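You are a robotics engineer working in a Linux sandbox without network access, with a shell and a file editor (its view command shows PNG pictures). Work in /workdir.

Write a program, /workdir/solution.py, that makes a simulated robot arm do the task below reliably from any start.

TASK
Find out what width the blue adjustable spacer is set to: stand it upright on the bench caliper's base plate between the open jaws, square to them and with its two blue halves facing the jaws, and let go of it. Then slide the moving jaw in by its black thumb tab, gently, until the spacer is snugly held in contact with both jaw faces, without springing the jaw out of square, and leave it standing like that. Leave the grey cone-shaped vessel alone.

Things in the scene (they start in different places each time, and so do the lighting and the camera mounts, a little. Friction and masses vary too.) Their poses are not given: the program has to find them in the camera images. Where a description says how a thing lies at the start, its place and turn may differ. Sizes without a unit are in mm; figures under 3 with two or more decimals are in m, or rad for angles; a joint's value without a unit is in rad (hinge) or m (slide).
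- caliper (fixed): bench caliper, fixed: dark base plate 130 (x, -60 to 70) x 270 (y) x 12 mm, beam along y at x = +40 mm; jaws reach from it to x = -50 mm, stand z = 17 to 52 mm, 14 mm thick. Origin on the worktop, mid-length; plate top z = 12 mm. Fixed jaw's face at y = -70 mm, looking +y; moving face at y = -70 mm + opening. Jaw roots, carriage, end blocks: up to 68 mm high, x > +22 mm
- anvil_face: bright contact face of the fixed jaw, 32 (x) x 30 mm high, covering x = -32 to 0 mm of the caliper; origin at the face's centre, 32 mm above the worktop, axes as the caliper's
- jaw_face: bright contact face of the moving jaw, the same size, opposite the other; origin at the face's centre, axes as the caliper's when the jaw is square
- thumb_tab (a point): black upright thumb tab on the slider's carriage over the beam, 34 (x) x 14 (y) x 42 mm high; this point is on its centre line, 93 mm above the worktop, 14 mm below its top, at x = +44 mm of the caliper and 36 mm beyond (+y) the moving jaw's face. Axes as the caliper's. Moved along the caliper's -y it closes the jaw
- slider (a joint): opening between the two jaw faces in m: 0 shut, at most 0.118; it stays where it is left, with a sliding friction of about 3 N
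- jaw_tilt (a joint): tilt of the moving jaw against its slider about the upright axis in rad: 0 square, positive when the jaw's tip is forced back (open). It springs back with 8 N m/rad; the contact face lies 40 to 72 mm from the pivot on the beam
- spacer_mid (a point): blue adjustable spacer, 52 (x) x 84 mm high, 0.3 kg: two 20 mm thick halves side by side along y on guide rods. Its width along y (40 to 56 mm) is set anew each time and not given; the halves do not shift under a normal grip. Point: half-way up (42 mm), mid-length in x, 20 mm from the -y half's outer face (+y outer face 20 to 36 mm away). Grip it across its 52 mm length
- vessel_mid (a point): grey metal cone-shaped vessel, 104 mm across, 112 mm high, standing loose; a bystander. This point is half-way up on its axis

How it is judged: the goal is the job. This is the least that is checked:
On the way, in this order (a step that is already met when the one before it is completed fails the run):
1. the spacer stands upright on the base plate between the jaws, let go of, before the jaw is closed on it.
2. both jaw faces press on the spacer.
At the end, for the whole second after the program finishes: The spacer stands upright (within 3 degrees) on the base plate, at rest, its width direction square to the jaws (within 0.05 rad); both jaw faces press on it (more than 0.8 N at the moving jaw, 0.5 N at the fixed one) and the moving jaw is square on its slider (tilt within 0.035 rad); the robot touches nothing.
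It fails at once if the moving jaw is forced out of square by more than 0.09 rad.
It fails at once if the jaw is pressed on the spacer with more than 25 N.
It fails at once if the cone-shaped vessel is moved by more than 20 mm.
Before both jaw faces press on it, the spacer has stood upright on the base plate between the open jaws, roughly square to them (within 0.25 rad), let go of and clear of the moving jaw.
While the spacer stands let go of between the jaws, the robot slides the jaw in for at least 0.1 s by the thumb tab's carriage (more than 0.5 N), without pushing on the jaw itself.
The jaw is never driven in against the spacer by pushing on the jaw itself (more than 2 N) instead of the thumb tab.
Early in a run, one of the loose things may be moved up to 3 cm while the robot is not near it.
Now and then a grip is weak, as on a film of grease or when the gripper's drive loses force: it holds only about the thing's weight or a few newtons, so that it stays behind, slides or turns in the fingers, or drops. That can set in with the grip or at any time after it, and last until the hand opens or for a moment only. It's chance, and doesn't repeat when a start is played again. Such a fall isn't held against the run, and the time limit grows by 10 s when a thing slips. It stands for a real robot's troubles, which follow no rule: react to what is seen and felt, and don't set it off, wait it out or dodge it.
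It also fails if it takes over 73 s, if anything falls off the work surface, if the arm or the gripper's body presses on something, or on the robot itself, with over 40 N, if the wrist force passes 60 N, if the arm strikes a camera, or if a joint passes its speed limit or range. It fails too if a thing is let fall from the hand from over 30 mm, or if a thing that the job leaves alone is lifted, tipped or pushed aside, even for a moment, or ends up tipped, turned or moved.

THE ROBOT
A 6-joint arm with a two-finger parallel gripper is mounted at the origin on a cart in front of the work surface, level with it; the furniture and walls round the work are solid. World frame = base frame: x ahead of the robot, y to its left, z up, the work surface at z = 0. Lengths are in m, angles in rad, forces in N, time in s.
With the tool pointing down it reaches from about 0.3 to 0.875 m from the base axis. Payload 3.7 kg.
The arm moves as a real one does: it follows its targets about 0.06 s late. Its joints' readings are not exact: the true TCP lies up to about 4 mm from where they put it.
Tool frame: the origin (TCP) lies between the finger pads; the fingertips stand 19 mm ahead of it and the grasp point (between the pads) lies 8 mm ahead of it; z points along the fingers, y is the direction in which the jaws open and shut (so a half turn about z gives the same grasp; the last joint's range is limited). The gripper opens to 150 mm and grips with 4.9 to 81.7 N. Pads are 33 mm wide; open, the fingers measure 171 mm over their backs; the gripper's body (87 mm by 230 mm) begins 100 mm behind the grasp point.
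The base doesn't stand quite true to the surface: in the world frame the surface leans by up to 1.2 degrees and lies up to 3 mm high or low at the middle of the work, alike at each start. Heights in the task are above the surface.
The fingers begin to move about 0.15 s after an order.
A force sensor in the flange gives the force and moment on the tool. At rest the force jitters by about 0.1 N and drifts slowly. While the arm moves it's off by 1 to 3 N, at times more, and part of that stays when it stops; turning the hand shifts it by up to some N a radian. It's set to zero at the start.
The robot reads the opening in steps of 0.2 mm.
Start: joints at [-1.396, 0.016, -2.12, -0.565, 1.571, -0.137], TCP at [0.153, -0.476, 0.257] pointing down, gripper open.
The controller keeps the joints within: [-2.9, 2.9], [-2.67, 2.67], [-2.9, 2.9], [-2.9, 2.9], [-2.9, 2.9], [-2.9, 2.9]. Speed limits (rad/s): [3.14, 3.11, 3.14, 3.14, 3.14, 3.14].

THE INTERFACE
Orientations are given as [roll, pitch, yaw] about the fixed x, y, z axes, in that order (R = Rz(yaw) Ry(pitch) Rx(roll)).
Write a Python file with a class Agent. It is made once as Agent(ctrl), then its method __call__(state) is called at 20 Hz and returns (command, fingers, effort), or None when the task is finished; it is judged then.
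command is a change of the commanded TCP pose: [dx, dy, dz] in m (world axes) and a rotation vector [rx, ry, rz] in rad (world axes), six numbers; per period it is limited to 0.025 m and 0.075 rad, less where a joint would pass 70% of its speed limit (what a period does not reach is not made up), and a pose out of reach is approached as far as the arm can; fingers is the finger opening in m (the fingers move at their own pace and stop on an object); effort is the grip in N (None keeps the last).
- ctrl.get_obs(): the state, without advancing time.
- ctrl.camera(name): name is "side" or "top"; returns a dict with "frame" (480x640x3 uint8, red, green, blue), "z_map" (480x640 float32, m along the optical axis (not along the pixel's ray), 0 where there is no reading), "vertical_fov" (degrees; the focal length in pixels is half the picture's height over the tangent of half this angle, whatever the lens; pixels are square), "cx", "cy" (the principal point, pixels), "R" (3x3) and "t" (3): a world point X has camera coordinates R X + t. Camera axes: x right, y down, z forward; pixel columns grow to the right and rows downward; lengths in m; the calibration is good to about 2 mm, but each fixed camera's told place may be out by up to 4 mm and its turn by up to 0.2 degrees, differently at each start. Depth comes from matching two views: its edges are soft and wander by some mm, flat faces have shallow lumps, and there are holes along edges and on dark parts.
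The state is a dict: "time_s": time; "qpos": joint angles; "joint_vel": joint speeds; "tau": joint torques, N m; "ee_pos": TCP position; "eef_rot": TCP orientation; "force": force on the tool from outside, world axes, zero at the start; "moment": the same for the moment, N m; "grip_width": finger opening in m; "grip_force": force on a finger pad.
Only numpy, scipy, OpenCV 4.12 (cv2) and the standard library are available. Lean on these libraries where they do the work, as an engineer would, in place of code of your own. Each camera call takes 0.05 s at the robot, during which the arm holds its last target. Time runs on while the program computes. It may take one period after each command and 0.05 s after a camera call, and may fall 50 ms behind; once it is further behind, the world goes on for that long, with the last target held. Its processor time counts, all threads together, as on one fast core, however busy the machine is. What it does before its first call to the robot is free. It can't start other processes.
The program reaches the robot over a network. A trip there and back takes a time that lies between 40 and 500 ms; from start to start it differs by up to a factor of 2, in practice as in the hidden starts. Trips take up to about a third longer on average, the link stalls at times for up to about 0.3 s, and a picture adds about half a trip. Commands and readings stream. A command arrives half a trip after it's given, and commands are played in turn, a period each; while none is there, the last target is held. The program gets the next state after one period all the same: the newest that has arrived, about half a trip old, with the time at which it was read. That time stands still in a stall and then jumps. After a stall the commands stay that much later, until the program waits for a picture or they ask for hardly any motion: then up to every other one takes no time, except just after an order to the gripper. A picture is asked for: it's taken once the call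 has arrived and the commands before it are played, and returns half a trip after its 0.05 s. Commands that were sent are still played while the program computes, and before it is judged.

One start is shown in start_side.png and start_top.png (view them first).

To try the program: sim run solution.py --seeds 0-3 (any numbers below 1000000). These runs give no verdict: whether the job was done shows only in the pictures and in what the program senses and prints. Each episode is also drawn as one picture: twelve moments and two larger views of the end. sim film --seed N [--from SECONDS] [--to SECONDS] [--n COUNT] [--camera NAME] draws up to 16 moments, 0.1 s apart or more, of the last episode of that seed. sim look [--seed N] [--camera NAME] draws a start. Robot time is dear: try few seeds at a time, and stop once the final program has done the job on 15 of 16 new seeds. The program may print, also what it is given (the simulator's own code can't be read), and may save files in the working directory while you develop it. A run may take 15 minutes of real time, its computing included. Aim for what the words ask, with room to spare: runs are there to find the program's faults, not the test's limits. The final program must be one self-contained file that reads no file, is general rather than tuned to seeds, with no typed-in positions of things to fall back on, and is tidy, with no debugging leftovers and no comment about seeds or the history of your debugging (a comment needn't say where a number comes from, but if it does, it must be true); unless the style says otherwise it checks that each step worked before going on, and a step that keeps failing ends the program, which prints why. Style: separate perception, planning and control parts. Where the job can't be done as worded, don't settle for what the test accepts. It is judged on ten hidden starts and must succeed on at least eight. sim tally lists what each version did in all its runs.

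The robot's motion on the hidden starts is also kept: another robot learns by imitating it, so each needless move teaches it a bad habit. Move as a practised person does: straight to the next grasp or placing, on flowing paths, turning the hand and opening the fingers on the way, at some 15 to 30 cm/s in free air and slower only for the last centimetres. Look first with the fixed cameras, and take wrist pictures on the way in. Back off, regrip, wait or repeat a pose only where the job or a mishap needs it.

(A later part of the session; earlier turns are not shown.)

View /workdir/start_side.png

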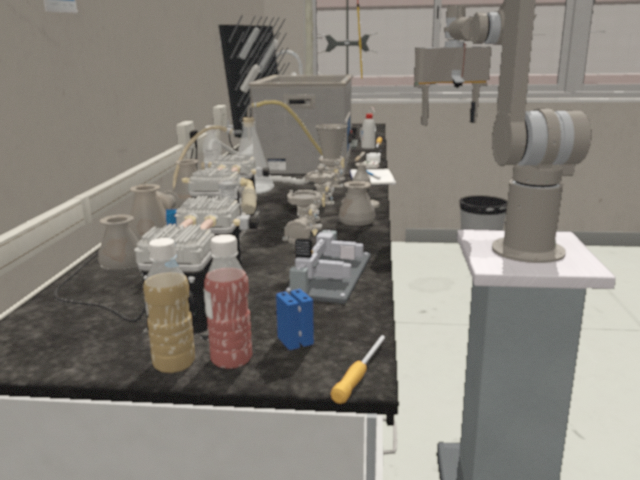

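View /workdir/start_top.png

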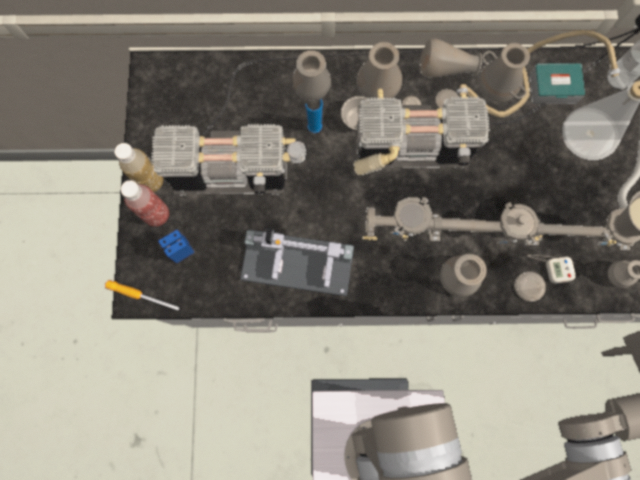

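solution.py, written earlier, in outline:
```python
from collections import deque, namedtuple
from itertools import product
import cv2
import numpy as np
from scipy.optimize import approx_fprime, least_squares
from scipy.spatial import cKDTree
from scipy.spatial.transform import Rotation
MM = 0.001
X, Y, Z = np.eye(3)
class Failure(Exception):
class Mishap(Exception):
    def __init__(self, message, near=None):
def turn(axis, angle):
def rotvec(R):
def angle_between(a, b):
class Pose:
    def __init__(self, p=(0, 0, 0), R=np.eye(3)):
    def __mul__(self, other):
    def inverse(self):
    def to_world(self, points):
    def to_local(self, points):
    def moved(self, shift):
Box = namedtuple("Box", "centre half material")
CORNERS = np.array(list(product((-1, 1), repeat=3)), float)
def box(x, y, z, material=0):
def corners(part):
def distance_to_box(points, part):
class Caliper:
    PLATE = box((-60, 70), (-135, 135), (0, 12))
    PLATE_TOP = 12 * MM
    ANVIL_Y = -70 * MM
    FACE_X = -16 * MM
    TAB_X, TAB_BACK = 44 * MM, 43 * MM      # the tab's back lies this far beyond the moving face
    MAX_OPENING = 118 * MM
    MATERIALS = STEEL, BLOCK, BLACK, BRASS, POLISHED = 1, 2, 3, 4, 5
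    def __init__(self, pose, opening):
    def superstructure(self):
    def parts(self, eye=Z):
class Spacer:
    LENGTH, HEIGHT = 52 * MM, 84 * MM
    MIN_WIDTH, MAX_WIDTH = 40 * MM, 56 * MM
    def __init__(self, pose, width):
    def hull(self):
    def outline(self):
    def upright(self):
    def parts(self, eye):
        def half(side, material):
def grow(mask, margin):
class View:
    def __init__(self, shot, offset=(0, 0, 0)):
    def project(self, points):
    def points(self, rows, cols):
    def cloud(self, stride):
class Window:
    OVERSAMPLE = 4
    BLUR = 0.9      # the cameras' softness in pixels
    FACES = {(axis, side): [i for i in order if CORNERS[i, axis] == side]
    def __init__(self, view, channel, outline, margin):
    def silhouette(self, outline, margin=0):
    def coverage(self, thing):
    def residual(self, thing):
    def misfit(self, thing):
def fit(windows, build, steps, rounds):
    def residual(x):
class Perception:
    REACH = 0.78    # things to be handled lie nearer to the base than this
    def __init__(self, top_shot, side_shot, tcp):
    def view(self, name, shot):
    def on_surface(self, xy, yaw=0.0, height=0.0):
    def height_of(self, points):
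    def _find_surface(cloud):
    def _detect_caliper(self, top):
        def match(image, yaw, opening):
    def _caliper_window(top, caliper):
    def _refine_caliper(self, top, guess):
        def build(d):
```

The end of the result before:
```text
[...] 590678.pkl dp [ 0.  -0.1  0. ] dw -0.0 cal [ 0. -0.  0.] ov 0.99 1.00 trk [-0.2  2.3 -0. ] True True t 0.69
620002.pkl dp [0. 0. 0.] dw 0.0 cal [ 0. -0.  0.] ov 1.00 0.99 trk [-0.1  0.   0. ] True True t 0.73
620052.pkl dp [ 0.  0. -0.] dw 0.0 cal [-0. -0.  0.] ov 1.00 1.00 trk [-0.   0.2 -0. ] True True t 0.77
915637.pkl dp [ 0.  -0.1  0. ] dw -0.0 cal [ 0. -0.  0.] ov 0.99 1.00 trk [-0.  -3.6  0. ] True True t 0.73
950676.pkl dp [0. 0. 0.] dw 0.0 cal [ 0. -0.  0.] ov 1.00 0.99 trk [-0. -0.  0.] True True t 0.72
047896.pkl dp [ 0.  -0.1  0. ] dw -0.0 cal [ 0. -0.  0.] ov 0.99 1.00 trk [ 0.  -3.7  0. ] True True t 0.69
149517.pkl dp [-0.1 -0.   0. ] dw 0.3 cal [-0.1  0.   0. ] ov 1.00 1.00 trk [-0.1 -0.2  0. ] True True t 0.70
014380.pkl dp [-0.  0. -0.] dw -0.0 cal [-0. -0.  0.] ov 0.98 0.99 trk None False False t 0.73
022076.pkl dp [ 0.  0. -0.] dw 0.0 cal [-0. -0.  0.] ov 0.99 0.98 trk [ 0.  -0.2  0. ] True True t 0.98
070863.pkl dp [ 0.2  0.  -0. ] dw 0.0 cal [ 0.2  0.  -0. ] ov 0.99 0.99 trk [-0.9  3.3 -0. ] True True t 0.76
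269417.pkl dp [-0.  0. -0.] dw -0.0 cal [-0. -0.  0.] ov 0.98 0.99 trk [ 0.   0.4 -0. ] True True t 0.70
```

```bash
cd /workdir && cat > t22.py <<'E'
import solution as N, sol_prev as O, pickle,glob,numpy as np,time
for fn in sorted(glob.glob('logs/*.pkl')):
  L=pickle.load(open(fn,'rb'));sh=L['shots'];R=L['rows']
  ks=[k for k in range(2,len(sh)-1) if sh[k][0]=='top' and sh[k+1][0]=='side'][:3]
  if not ks: continue
  Ss=[m.Perception(sh[0][2],sh[1][2],R[0][1]['ee_pos']) for m in (O,N)]
  for k in ks:
    o=[]
    for S in Ss:
      try:
        f=S.locate_spacer(S.view('top',sh[k][2]),S.view('side',sh[k+1][2]));l=S.caliper.pose.inverse()*f.pose;o.append(((l.p*1e3).round().tolist(),l.R[:,2].round(2).tolist(),abs(l.R[:,1]).round(2).tolist()))
      except Exception as e:o.append(str(e))
    print(fn[-10:],k,*o,sep=' | ')
E
OMP_NUM_THREADS=1 python3 t22.py
```

```bash
cd /workdir && sim run solution.py --seeds 215
```

```text
217761.pkl | 3 | the spacer's pose cannot be made out | the spacer's pose cannot be made out
217761.pkl | 5 | the spacer's pose cannot be made out | ([-12.0, -39.0, 62.0], [-0.12, 0.3, 0.95], [0.17, 0.95, 0.28])
217761.pkl | 7 | ([-13.0, -44.0, 54.0], [-0.0, -0.0, 1.0], [0.02, 1.0, 0.0]) | ([-13.0, -45.0, 54.0], [-0.0, 0.0, 1.0], [0.02, 1.0, 0.0])
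276232.pkl | 5 | ([-17.0, -46.0, 54.0], [-0.0, -0.0, 1.0], [0.0, 1.0, 0.0]) | ([-17.0, -46.0, 54.0], [-0.0, -0.0, 1.0], [0.0, 1.0, 0.0])
276793.pkl | 3 | the spacer's pose cannot be made out | ([86.0, 338.0, -10.0], [0.84, 0.52, 0.11], [0.51, 0.85, 0.12])
276793.pkl | 6 | ([-15.0, -46.0, 54.0], [-0.0, -0.0, 1.0], [0.0, 1.0, 0.0]) | ([-15.0, -46.0, 54.0], [0.0, 0.0, 1.0], [0.0, 1.0, 0.0])
281039.pkl | 3 | the spacer is nowhere to be seen on the bench | the spacer is nowhere to be seen on the bench
281039.pkl | 6 | ([-12.0, -46.0, 54.0], [-0.0, -0.0, 1.0], [0.0, 1.0, 0.0]) | ([-12.0, -46.0, 54.0], [-0.0, 0.0, 1.0], [0.01, 1.0, 0.0])
493230.pkl | 3 | ([-62.0, -221.0, 23.0], [-0.41, -0.91, -0.0], [0.0, 0.0, 1.0]) | ([-62.0, -221.0, 23.0], [-0.41, -0.91, -0.0], [0.0, 0.0, 1.0])
024455.pkl | 4 | ([-83.0, -214.0, 26.0], [-0.94, -0.33, -0.0], [0.33, 0.94, 0.0]) | ([-83.0, -214.0, 26.0], [-0.94, -0.33, -0.0], [0.33, 0.94, 0.0])
024455.pkl | 6 | ([-75.0, -194.0, 42.0], [-0.0, -0.0, -1.0], [0.95, 0.3, 0.0]) | ([-75.0, -193.0, 42.0], [-0.0, -0.0, -1.0], [0.95, 0.3, 0.0])
064523.pkl | 3 | the spacer is nowhere to be seen on the bench | the spacer is nowhere to be seen on the bench
064523.pkl | 5 | ([-190.0, 87.0, 42.0], [0.0, -0.0, 1.0], [0.98, 0.18, 0.0]) | ([-190.0, 87.0, 42.0], [0.0, -0.0, 1.0], [0.98, 0.18, 0.0])
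109769.pkl | 4 | ([-28.0, -23.0, 39.0], [0.28, 0.96, -0.0], [0.0, 0.0, 1.0]) | ([-28.0, -23.0, 39.0], [0.28, 0.96, -0.0], [0.0, 0.0, 1.0])
526408.pkl | 3 | ([-104.0, -108.0, 26.0], [-0.88, -0.47, -0.0], [0.47, 0.88, 0.0]) | ([-104.0, -108.0, 26.0], [-0.89, -0.47, -0.0], [0.47, 0.89, 0.0])
526408.pkl | 5 | ([5.0, -341.0, 26.0], [-0.31, 0.95, -0.0], [0.95, 0.31, 0.0]) | ([5.0, -341.0, 26.0], [-0.31, 0.95, 0.0], [0.95, 0.31, 0.0])
526408.pkl | 7 | ([6.0, -343.0, 42.0], [-0.0, -0.0, 1.0], [0.95, 0.3, 0.0]) | ([6.0, -343.0, 42.0], [-0.0, 0.0, 1.0], [0.95, 0.31, 0.0])
590678.pkl | 3 | ([-5.0, -22.0, 49.0], [0.27, 0.96, 0.13], [0.12, 0.1, 0.99]) | ([-5.0, -22.0, 49.0], [0.27, 0.96, 0.12], [0.11, 0.09, 0.99])
620002.pkl | 3 | ([-53.0, 236.0, 42.0], [-0.0, -0.0, 1.0], [0.05, 1.0, 0.0]) | ([-53.0, 236.0, 42.0], [-0.0, -0.0, 1.0], [0.05, 1.0, 0.0])
620002.pkl | 7 | ([-14.0, -45.0, 54.0], [-0.0, -0.0, 1.0], [0.01, 1.0, 0.0]) | ([-14.0, -45.0, 54.0], [-0.0, -0.0, 1.0], [0.01, 1.0, 0.0])
620052.pkl | 5 | ([-19.0, -55.0, 53.0], [-0.03, 0.15, 0.99], [0.01, 0.99, 0.15]) | ([-18.0, -56.0, 53.0], [-0.05, 0.17, 0.98], [0.02, 0.99, 0.17])
915637.pkl | 4 | ([-1.0, -21.0, 39.0], [-0.2, 0.98, -0.0], [0.0, 0.0, 1.0]) | ([-1.0, -21.0, 39.0], [-0.2, 0.98, -0.0], [0.0, 0.0, 1.0])
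950676.pkl | 6 | ([-14.0, -45.0, 54.0], [-0.0, -0.0, 1.0], [0.01, 1.0, 0.0]) | ([-14.0, -45.0, 54.0], [-0.0, -0.0, 1.0], [0.01, 1.0, 0.0])
047896.pkl | 3 | ([-13.0, -18.0, 39.0], [-0.05, 1.0, -0.0], [0.0, 0.0, 1.0]) | ([-13.0, -18.0, 39.0], [-0.05, 1.0, -0.0], [0.0, 0.0, 1.0])
047896.pkl | 5 | ([-24.0, -18.0, 39.0], [-0.04, 1.0, -0.0], [0.0, 0.0, 1.0]) | ([-24.0, -18.0, 39.0], [-0.04, 1.0, -0.0], [0.0, 0.0, 1.0])
047896.pkl | 7 | ([-12.0, -291.0, 27.0], [0.2, -0.98, -0.0], [0.0, 0.0, 1.0]) | ([-12.0, -291.0, 27.0], [0.2, -0.98, -0.0], [0.0, 0.0, 1.0])
149517.pkl | 3 | ([-116.0, 103.0, 26.0], [-0.02, 1.0, 0.0], [1.0, 0.02, 0.0]) | ([-116.0, 103.0, 26.0], [-0.02, 1.0, 0.0], [1.0, 0.02, 0.0])
149517.pkl | 5 | ([-87.0, 194.0, 42.0], [0.0, -0.0, 1.0], [0.99, 0.14, 0.0]) | ([-87.0, 194.0, 42.0], [-0.0, -0.0, 1.0], [0.99, 0.13, 0.0])
269417.pkl | 4 | ([-12.0, -28.0, 54.0], [-0.0, -0.0, 1.0], [0.01, 1.0, 0.0]) | ([-12.0, -28.0, 54.0], [-0.0, -0.0, 1.0], [0.01, 1.0, 0.0])
269417.pkl | 7 | ([-12.0, -28.0, 54.0], [-0.0, -0.0, 1.0], [0.01, 1.0, 0.0]) | ([-12.0, -28.0, 54.0], [-0.0, -0.0, 1.0], [0.01, 1.0, 0.0])
269417.pkl | 10 | ([-12.0, -28.0, 54.0], [-0.0, -0.0, 1.0], [0.01, 1.0, 0.0]) | ([-12.0, -28.0, 54.0], [-0.0, -0.0, 1.0], [0.01, 1.0, 0.0])
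```

```text
seed 215: ran (19.24 s, 0.51 s of it while the program computed)
  peaks (forces smoothed over 0.04 s; joint_speed as a share of its limit): {'wrist_N': 16.67, 'joint_speed': 0.35}
  printed:
    4.9 s: the spacer has been moved.
    Done: the spacer is 42.5 mm wide (by the slider's travel 41.3 to 42.5 mm, by the top camera 43.3 mm).
seed 215 drawn, picture: /workdir/pics/film_53_215.png
1 run
```

```bash
cd /workdir && sim run solution.py --seeds 300-303
```

```text
seed 300: ran (15.73 s, 0.68 s of it while the program computed)
  peaks (forces smoothed over 0.04 s; joint_speed as a share of its limit): {'wrist_N': 12.04, 'joint_speed': 0.49}
  printed:
    2.6 s: the spacer has been moved.
    Done: the spacer is 53.0 mm wide (by the slider's travel 52.2 to 53.3 mm, by the top camera 53.0 mm).
seed 301: ran (18.01 s, 1.22 s of it while the program computed)
  peaks (forces smoothed over 0.04 s; joint_speed as a share of its limit): {'wrist_N': 14.81, 'joint_speed': 0.26}
  printed:
    5.0 s: the spacer has been moved.
    Done: the spacer is 50.1 mm wide (by the slider's travel 49.0 to 50.1 mm, by the top camera 51.0 mm).
seed 302: ran (17.11 s, 1.26 s of it while the program computed)
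  peaks (forces smoothed over 0.04 s; joint_speed as a share of its limit): {'wrist_N': 12.76, 'joint_speed': 0.53}
  printed:
    3.6 s: the spacer has been moved.
    Done: the spacer is 44.6 mm wide (by the slider's travel 42.9 to 44.6 mm, by the top camera 45.9 mm).
seed 303: ran (16.34 s, 0.41 s of it while the program computed)
  peaks (forces smoothed over 0.04 s; joint_speed as a share of its limit): {'wrist_N': 16.13, 'joint_speed': 0.48}
  printed:
    Done: the spacer is 42.7 mm wide (by the slider's travel 41.6 to 42.7 mm, by the top camera 43.8 mm).
seed 300 drawn, picture: /workdir/pics/film_57_300.png
seed 301 drawn, picture: /workdir/pics/film_57_301.png
seed 302 drawn, picture: /workdir/pics/film_57_302.png
seed 303 drawn, picture: /workdir/pics/film_57_303.png
4 run
```

View /workdir/pics/film_57_301.png

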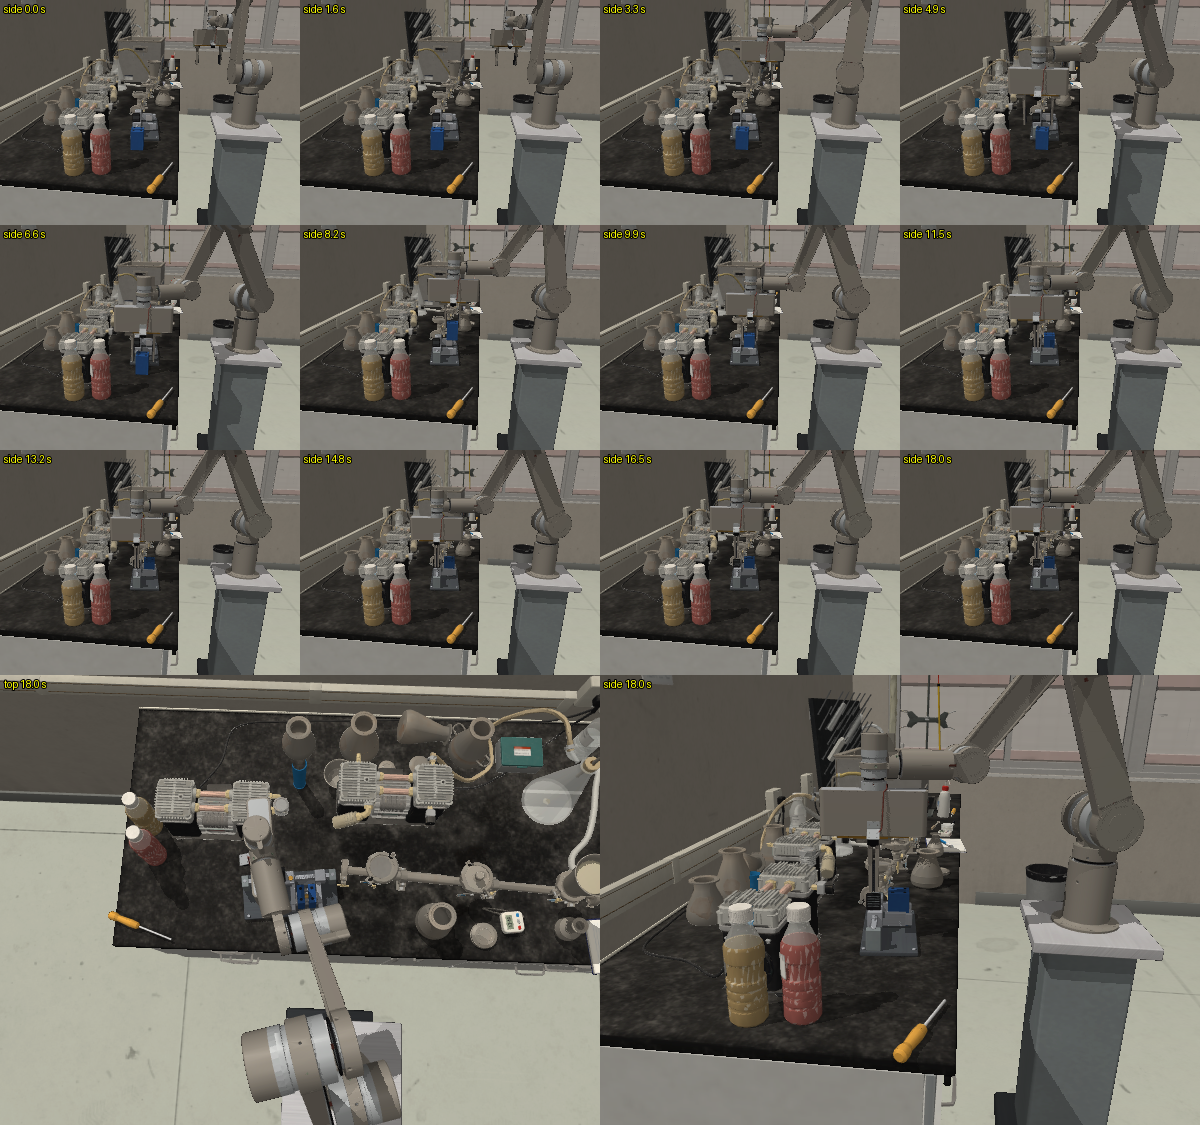

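```bash
cd /workdir && sim run solution.py --seeds 304-307 | grep -v drawn
```

```text
seed 304: ran (18.7 s, 0.91 s of it while the program computed)
  peaks (forces smoothed over 0.04 s; joint_speed as a share of its limit): {'wrist_N': 10.84, 'joint_speed': 0.3}
  printed:
    5.1 s: the spacer has been moved.
    Done: the spacer is 51.8 mm wide (by the slider's travel 50.6 to 51.8 mm, by the top camera 52.5 mm).
seed 305: ran (18.18 s, 0.61 s of it while the program computed)
  peaks (forces smoothed over 0.04 s; joint_speed as a share of its limit): {'wrist_N': 12.34, 'joint_speed': 0.44}
  printed:
    4.5 s: the spacer has been moved.
    Done: the spacer is 49.3 mm wide (by the slider's travel 47.9 to 49.3 mm, by the top camera 50.2 mm).
seed 306: ran (18.12 s, 0.82 s of it while the program computed)
  peaks (forces smoothed over 0.04 s; joint_speed as a share of its limit): {'wrist_N': 12.24, 'joint_speed': 0.31}
  printed:
    4.9 s: the spacer has been moved.
    Done: the spacer is 52.4 mm wide (by the slider's travel 51.4 to 52.4 mm, by the top camera 53.1 mm).
seed 307: ran (18.2 s, 0.68 s of it while the program computed)
  peaks (forces smoothed over 0.04 s; joint_speed as a share of its limit): {'wrist_N': 13.74, 'joint_speed': 0.35}
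  printed:
    4.7 s: the spacer has been moved.
    Done: the spacer is 43.7 mm wide (by the slider's travel 42.6 to 43.7 mm, by the top camera 44.1 mm).
4 run
```

```bash
cd /workdir && sim run solution.py --seeds 308-311 | grep -v drawn
```

```text
seed 308: ran (16.25 s, 0.59 s of it while the program computed)
  peaks (forces smoothed over 0.04 s; joint_speed as a share of its limit): {'wrist_N': 13.42, 'joint_speed': 0.53}
  printed:
    Done: the spacer is 42.8 mm wide (by the slider's travel 41.6 to 42.8 mm, by the top camera 43.7 mm).
seed 309: ran (16.98 s, 0.62 s of it while the program computed)
  peaks (forces smoothed over 0.04 s; joint_speed as a share of its limit): {'wrist_N': 9.55, 'joint_speed': 0.51}
  printed:
    4.8 s: the spacer has been moved.
    Done: the spacer is 49.4 mm wide (by the slider's travel 48.3 to 49.4 mm, by the top camera 49.5 mm).
seed 310: ran (15.66 s, 0.78 s of it while the program computed)
  peaks (forces smoothed over 0.04 s; joint_speed as a share of its limit): {'wrist_N': 12.34, 'joint_speed': 0.53}
  printed:
    Done: the spacer is 45.5 mm wide (by the slider's travel 45.0 to 46.1 mm, by the top camera 45.5 mm).
seed 311: ran (14.97 s, 0.42 s of it while the program computed)
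  peaks (forces smoothed over 0.04 s; joint_speed as a share of its limit): {'wrist_N': 13.04, 'joint_speed': 0.34}
  printed:
    Done: the spacer is 52.2 mm wide (by the slider's travel 51.3 to 52.8 mm, by the top camera 52.2 mm).
4 run
```

```bash
cd /workdir && sim run solution.py --seeds 312-315 | grep -v drawn; cat ends.py
```

```text
seed 312: ran (16.17 s, 0.58 s of it while the program computed)
  peaks (forces smoothed over 0.04 s; joint_speed as a share of its limit): {'wrist_N': 13.81, 'joint_speed': 0.53}
  printed:
    2.9 s: the spacer has been moved.
    Done: the spacer is 45.6 mm wide (by the slider's travel 44.6 to 45.7 mm, by the top camera 45.6 mm).
seed 313: ran (16.81 s, 1.01 s of it while the program computed)
  peaks (forces smoothed over 0.04 s; joint_speed as a share of its limit): {'wrist_N': 13.63, 'joint_speed': 0.4}
  printed:
    3.3 s: the spacer has been moved.
    Done: the spacer is 46.1 mm wide (by the slider's travel 44.7 to 46.1 mm, by the top camera 46.3 mm).
seed 314: ran (16.26 s, 0.64 s of it while the program computed)
  peaks (forces smoothed over 0.04 s; joint_speed as a share of its limit): {'wrist_N': 17.65, 'joint_speed': 0.38}
  printed:
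    3.0 s: the spacer has been moved.
    Done: the spacer is 44.5 mm wide (by the slider's travel 43.3 to 44.5 mm, by the top camera 45.2 mm).
seed 315: ran (15.61 s, 0.36 s of it while the program computed)
  peaks (forces smoothed over 0.04 s; joint_speed as a share of its limit): {'wrist_N': 12.64, 'joint_speed': 0.54}
  printed:
    Done: the spacer is 50.1 mm wide (by the slider's travel 48.9 to 50.1 mm, by the top camera 51.5 mm).
4 run
import sys,glob,cv2,numpy as np,os
I=[]
for s in sys.argv[1:]:
    a=cv2.imread(max(glob.glob(f'pics/film_*_{s}.png'),key=os.path.getmtime))
    b=cv2.resize(a[800:1010,780:1000],None,fx=2,fy=2,interpolation=cv2.INTER_CUBIC);cv2.putText(b,s,(5,25),0,.8,(0,255,255),2);I.append(b)
while len(I)%4:I.append(I[0]*0)
cv2.imwrite('a.png',np.vstack([np.hstack(I[i:i+4]) for i in range(0,len(I),4)]))
```

```bash
cd /workdir && python3 ends.py $(seq 300 315); sim tally | tail -30; grep -nE "seed|debug|TODO|pickle|open\(" solution.py; python3 -m pyflakes solution.py 2>/dev/null; awk 'length>120' solution.py | wc -l
```

View /workdir/a.png

```text
versions 1-8: 16 runs
version 9, w.py: 4 runs, on seeds 2-3,12-13; peak wrist force 0 N, highest fall 0 mm, largest shift of a thing to be left alone 0 mm
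version 10, dC.py: 2 runs, on seeds 11,13; peak wrist force 16 N, highest fall 36 mm, largest shift of a thing to be left alone 0 mm
version 11, dev.py: 2 runs, on seeds 14-15; peak wrist force 12 N, highest fall 0 mm, largest shift of a thing to be left alone 0 mm
version 12, dC.py: 1 runs, on seeds 13; peak wrist force 7 N, highest fall 22 mm, largest shift of a thing to be left alone 0 mm
version 13, dev.py: 1 runs, on seeds 14; peak wrist force 10 N, highest fall 0 mm, largest shift of a thing to be left alone 0 mm
version 14, dC.py: 1 runs, on seeds 13; peak wrist force 25 N, highest fall 27 mm, largest shift of a thing to be left alone 0 mm
version 15, dD.py: 1 runs, on seeds 17; peak wrist force 15 N, highest fall 13 mm, largest shift of a thing to be left alone 0 mm
version 16, solution.py: 4 runs, on seeds 100-103; peak wrist force 17 N, highest fall 0 mm, largest shift of a thing to be left alone 0 mm
version 17, solution.py: 16 runs, on seeds 200-215; peak wrist force 31 N, highest fall 2 mm, largest shift of a thing to be left alone 0 mm
version 18, dev.py: 3 runs, on seeds 208,210,215; peak wrist force 18 N, highest fall 0 mm, largest shift of a thing to be left alone 0 mm
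version 19, dev.py: 1 runs, on seeds 215; peak wrist force 16 N, highest fall 0 mm, largest shift of a thing to be left alone 0 mm
version 20, solution.py as it stands: 17 runs, on seeds 215,300-315; peak wrist force 18 N, highest fall 0 mm, largest shift of a thing to be left alone 0 mm
0
```

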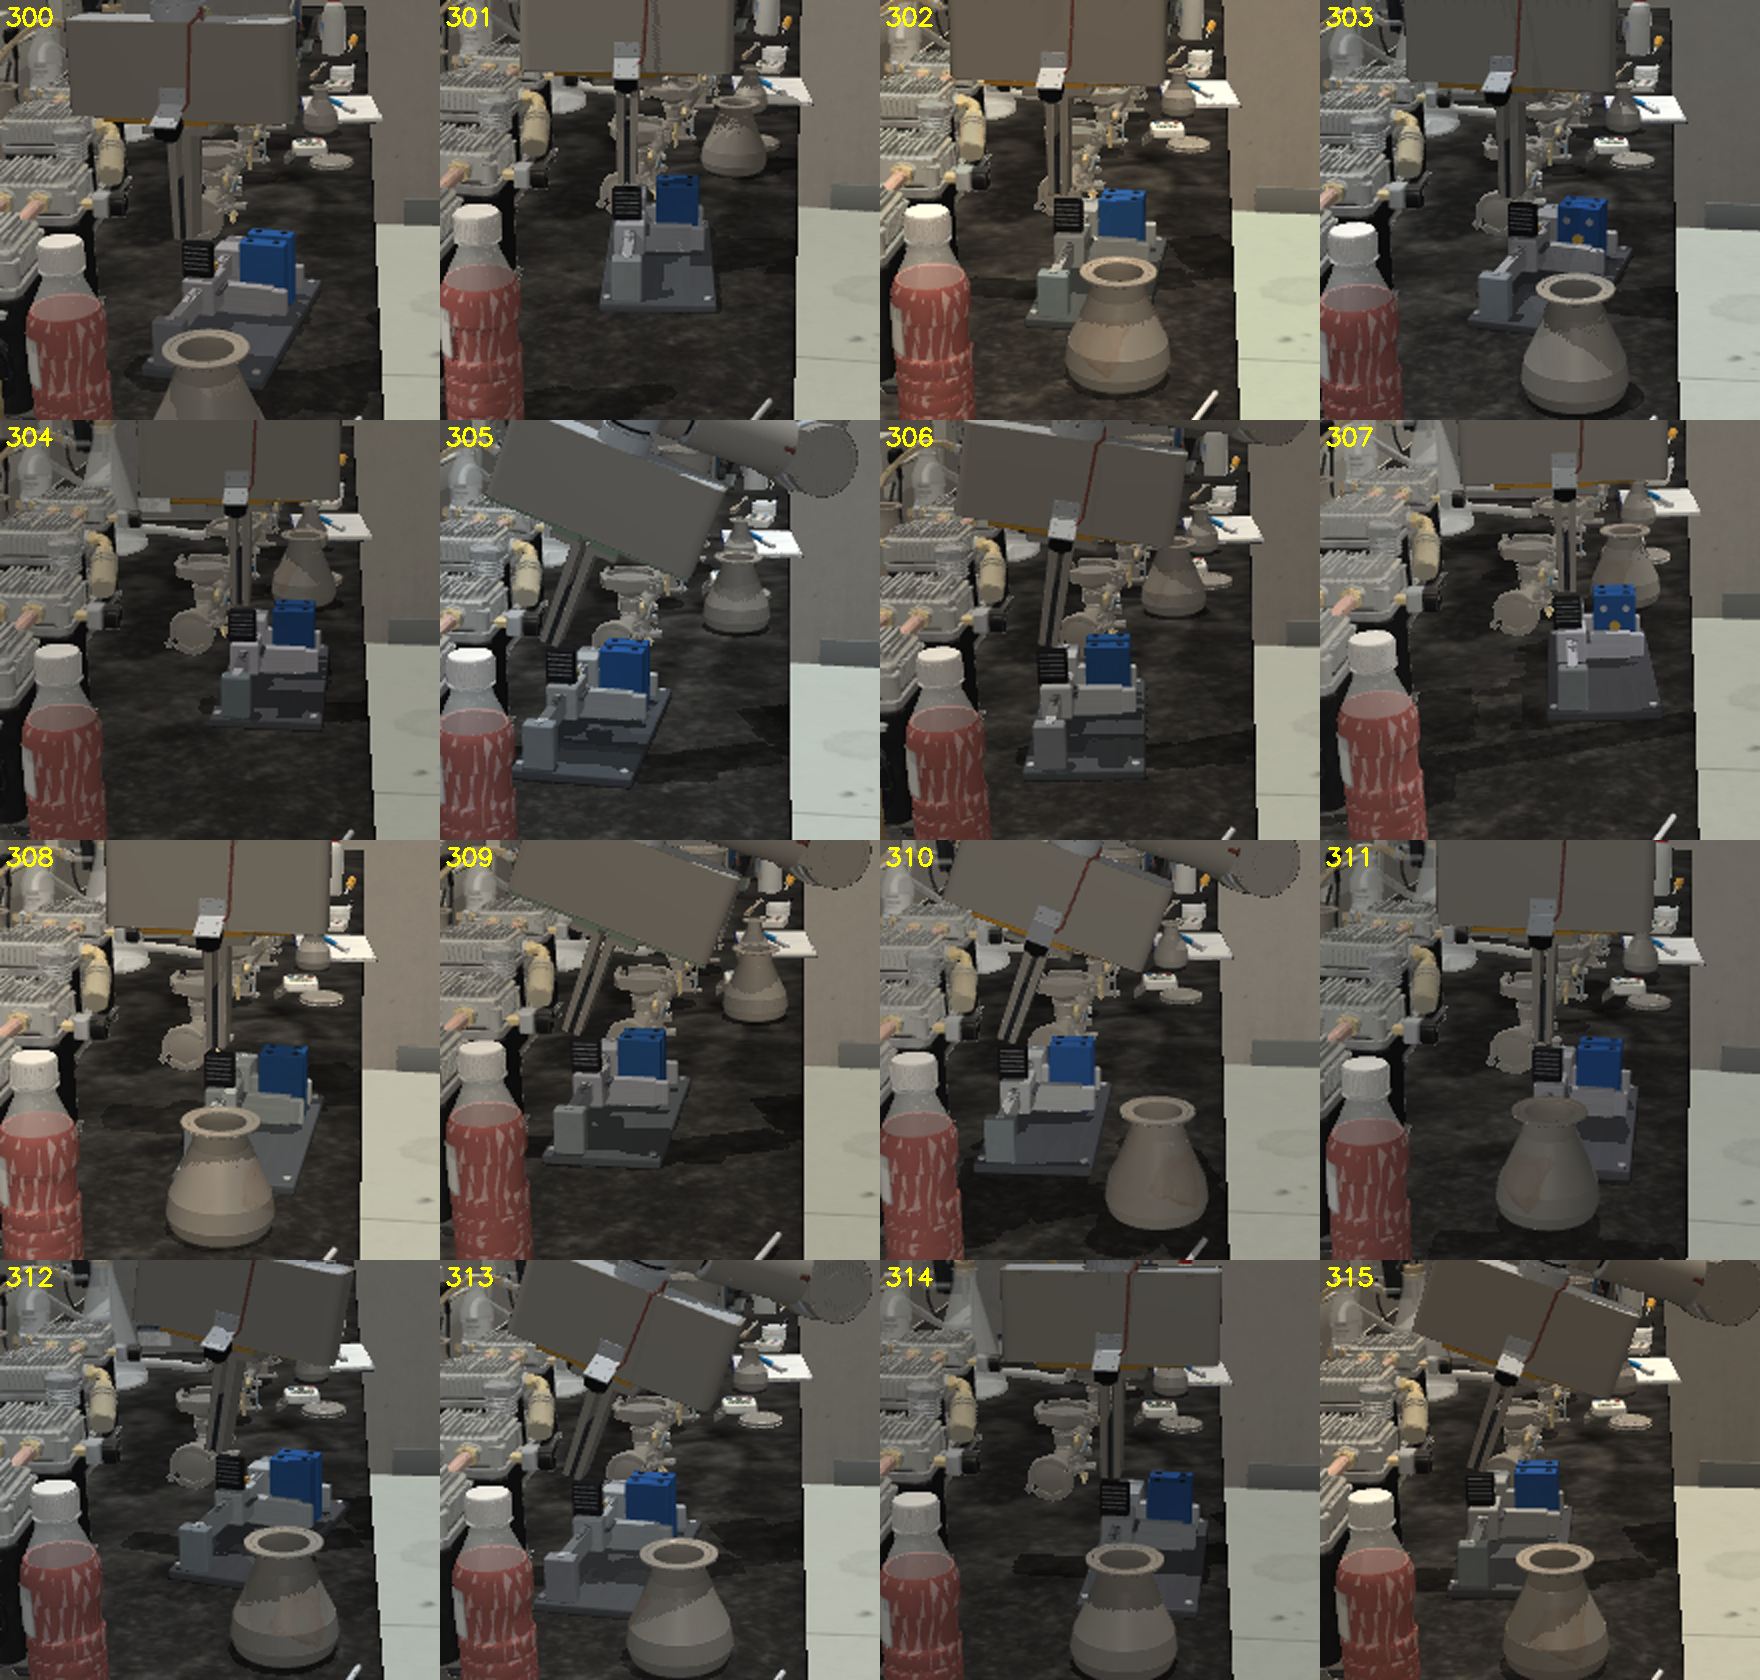

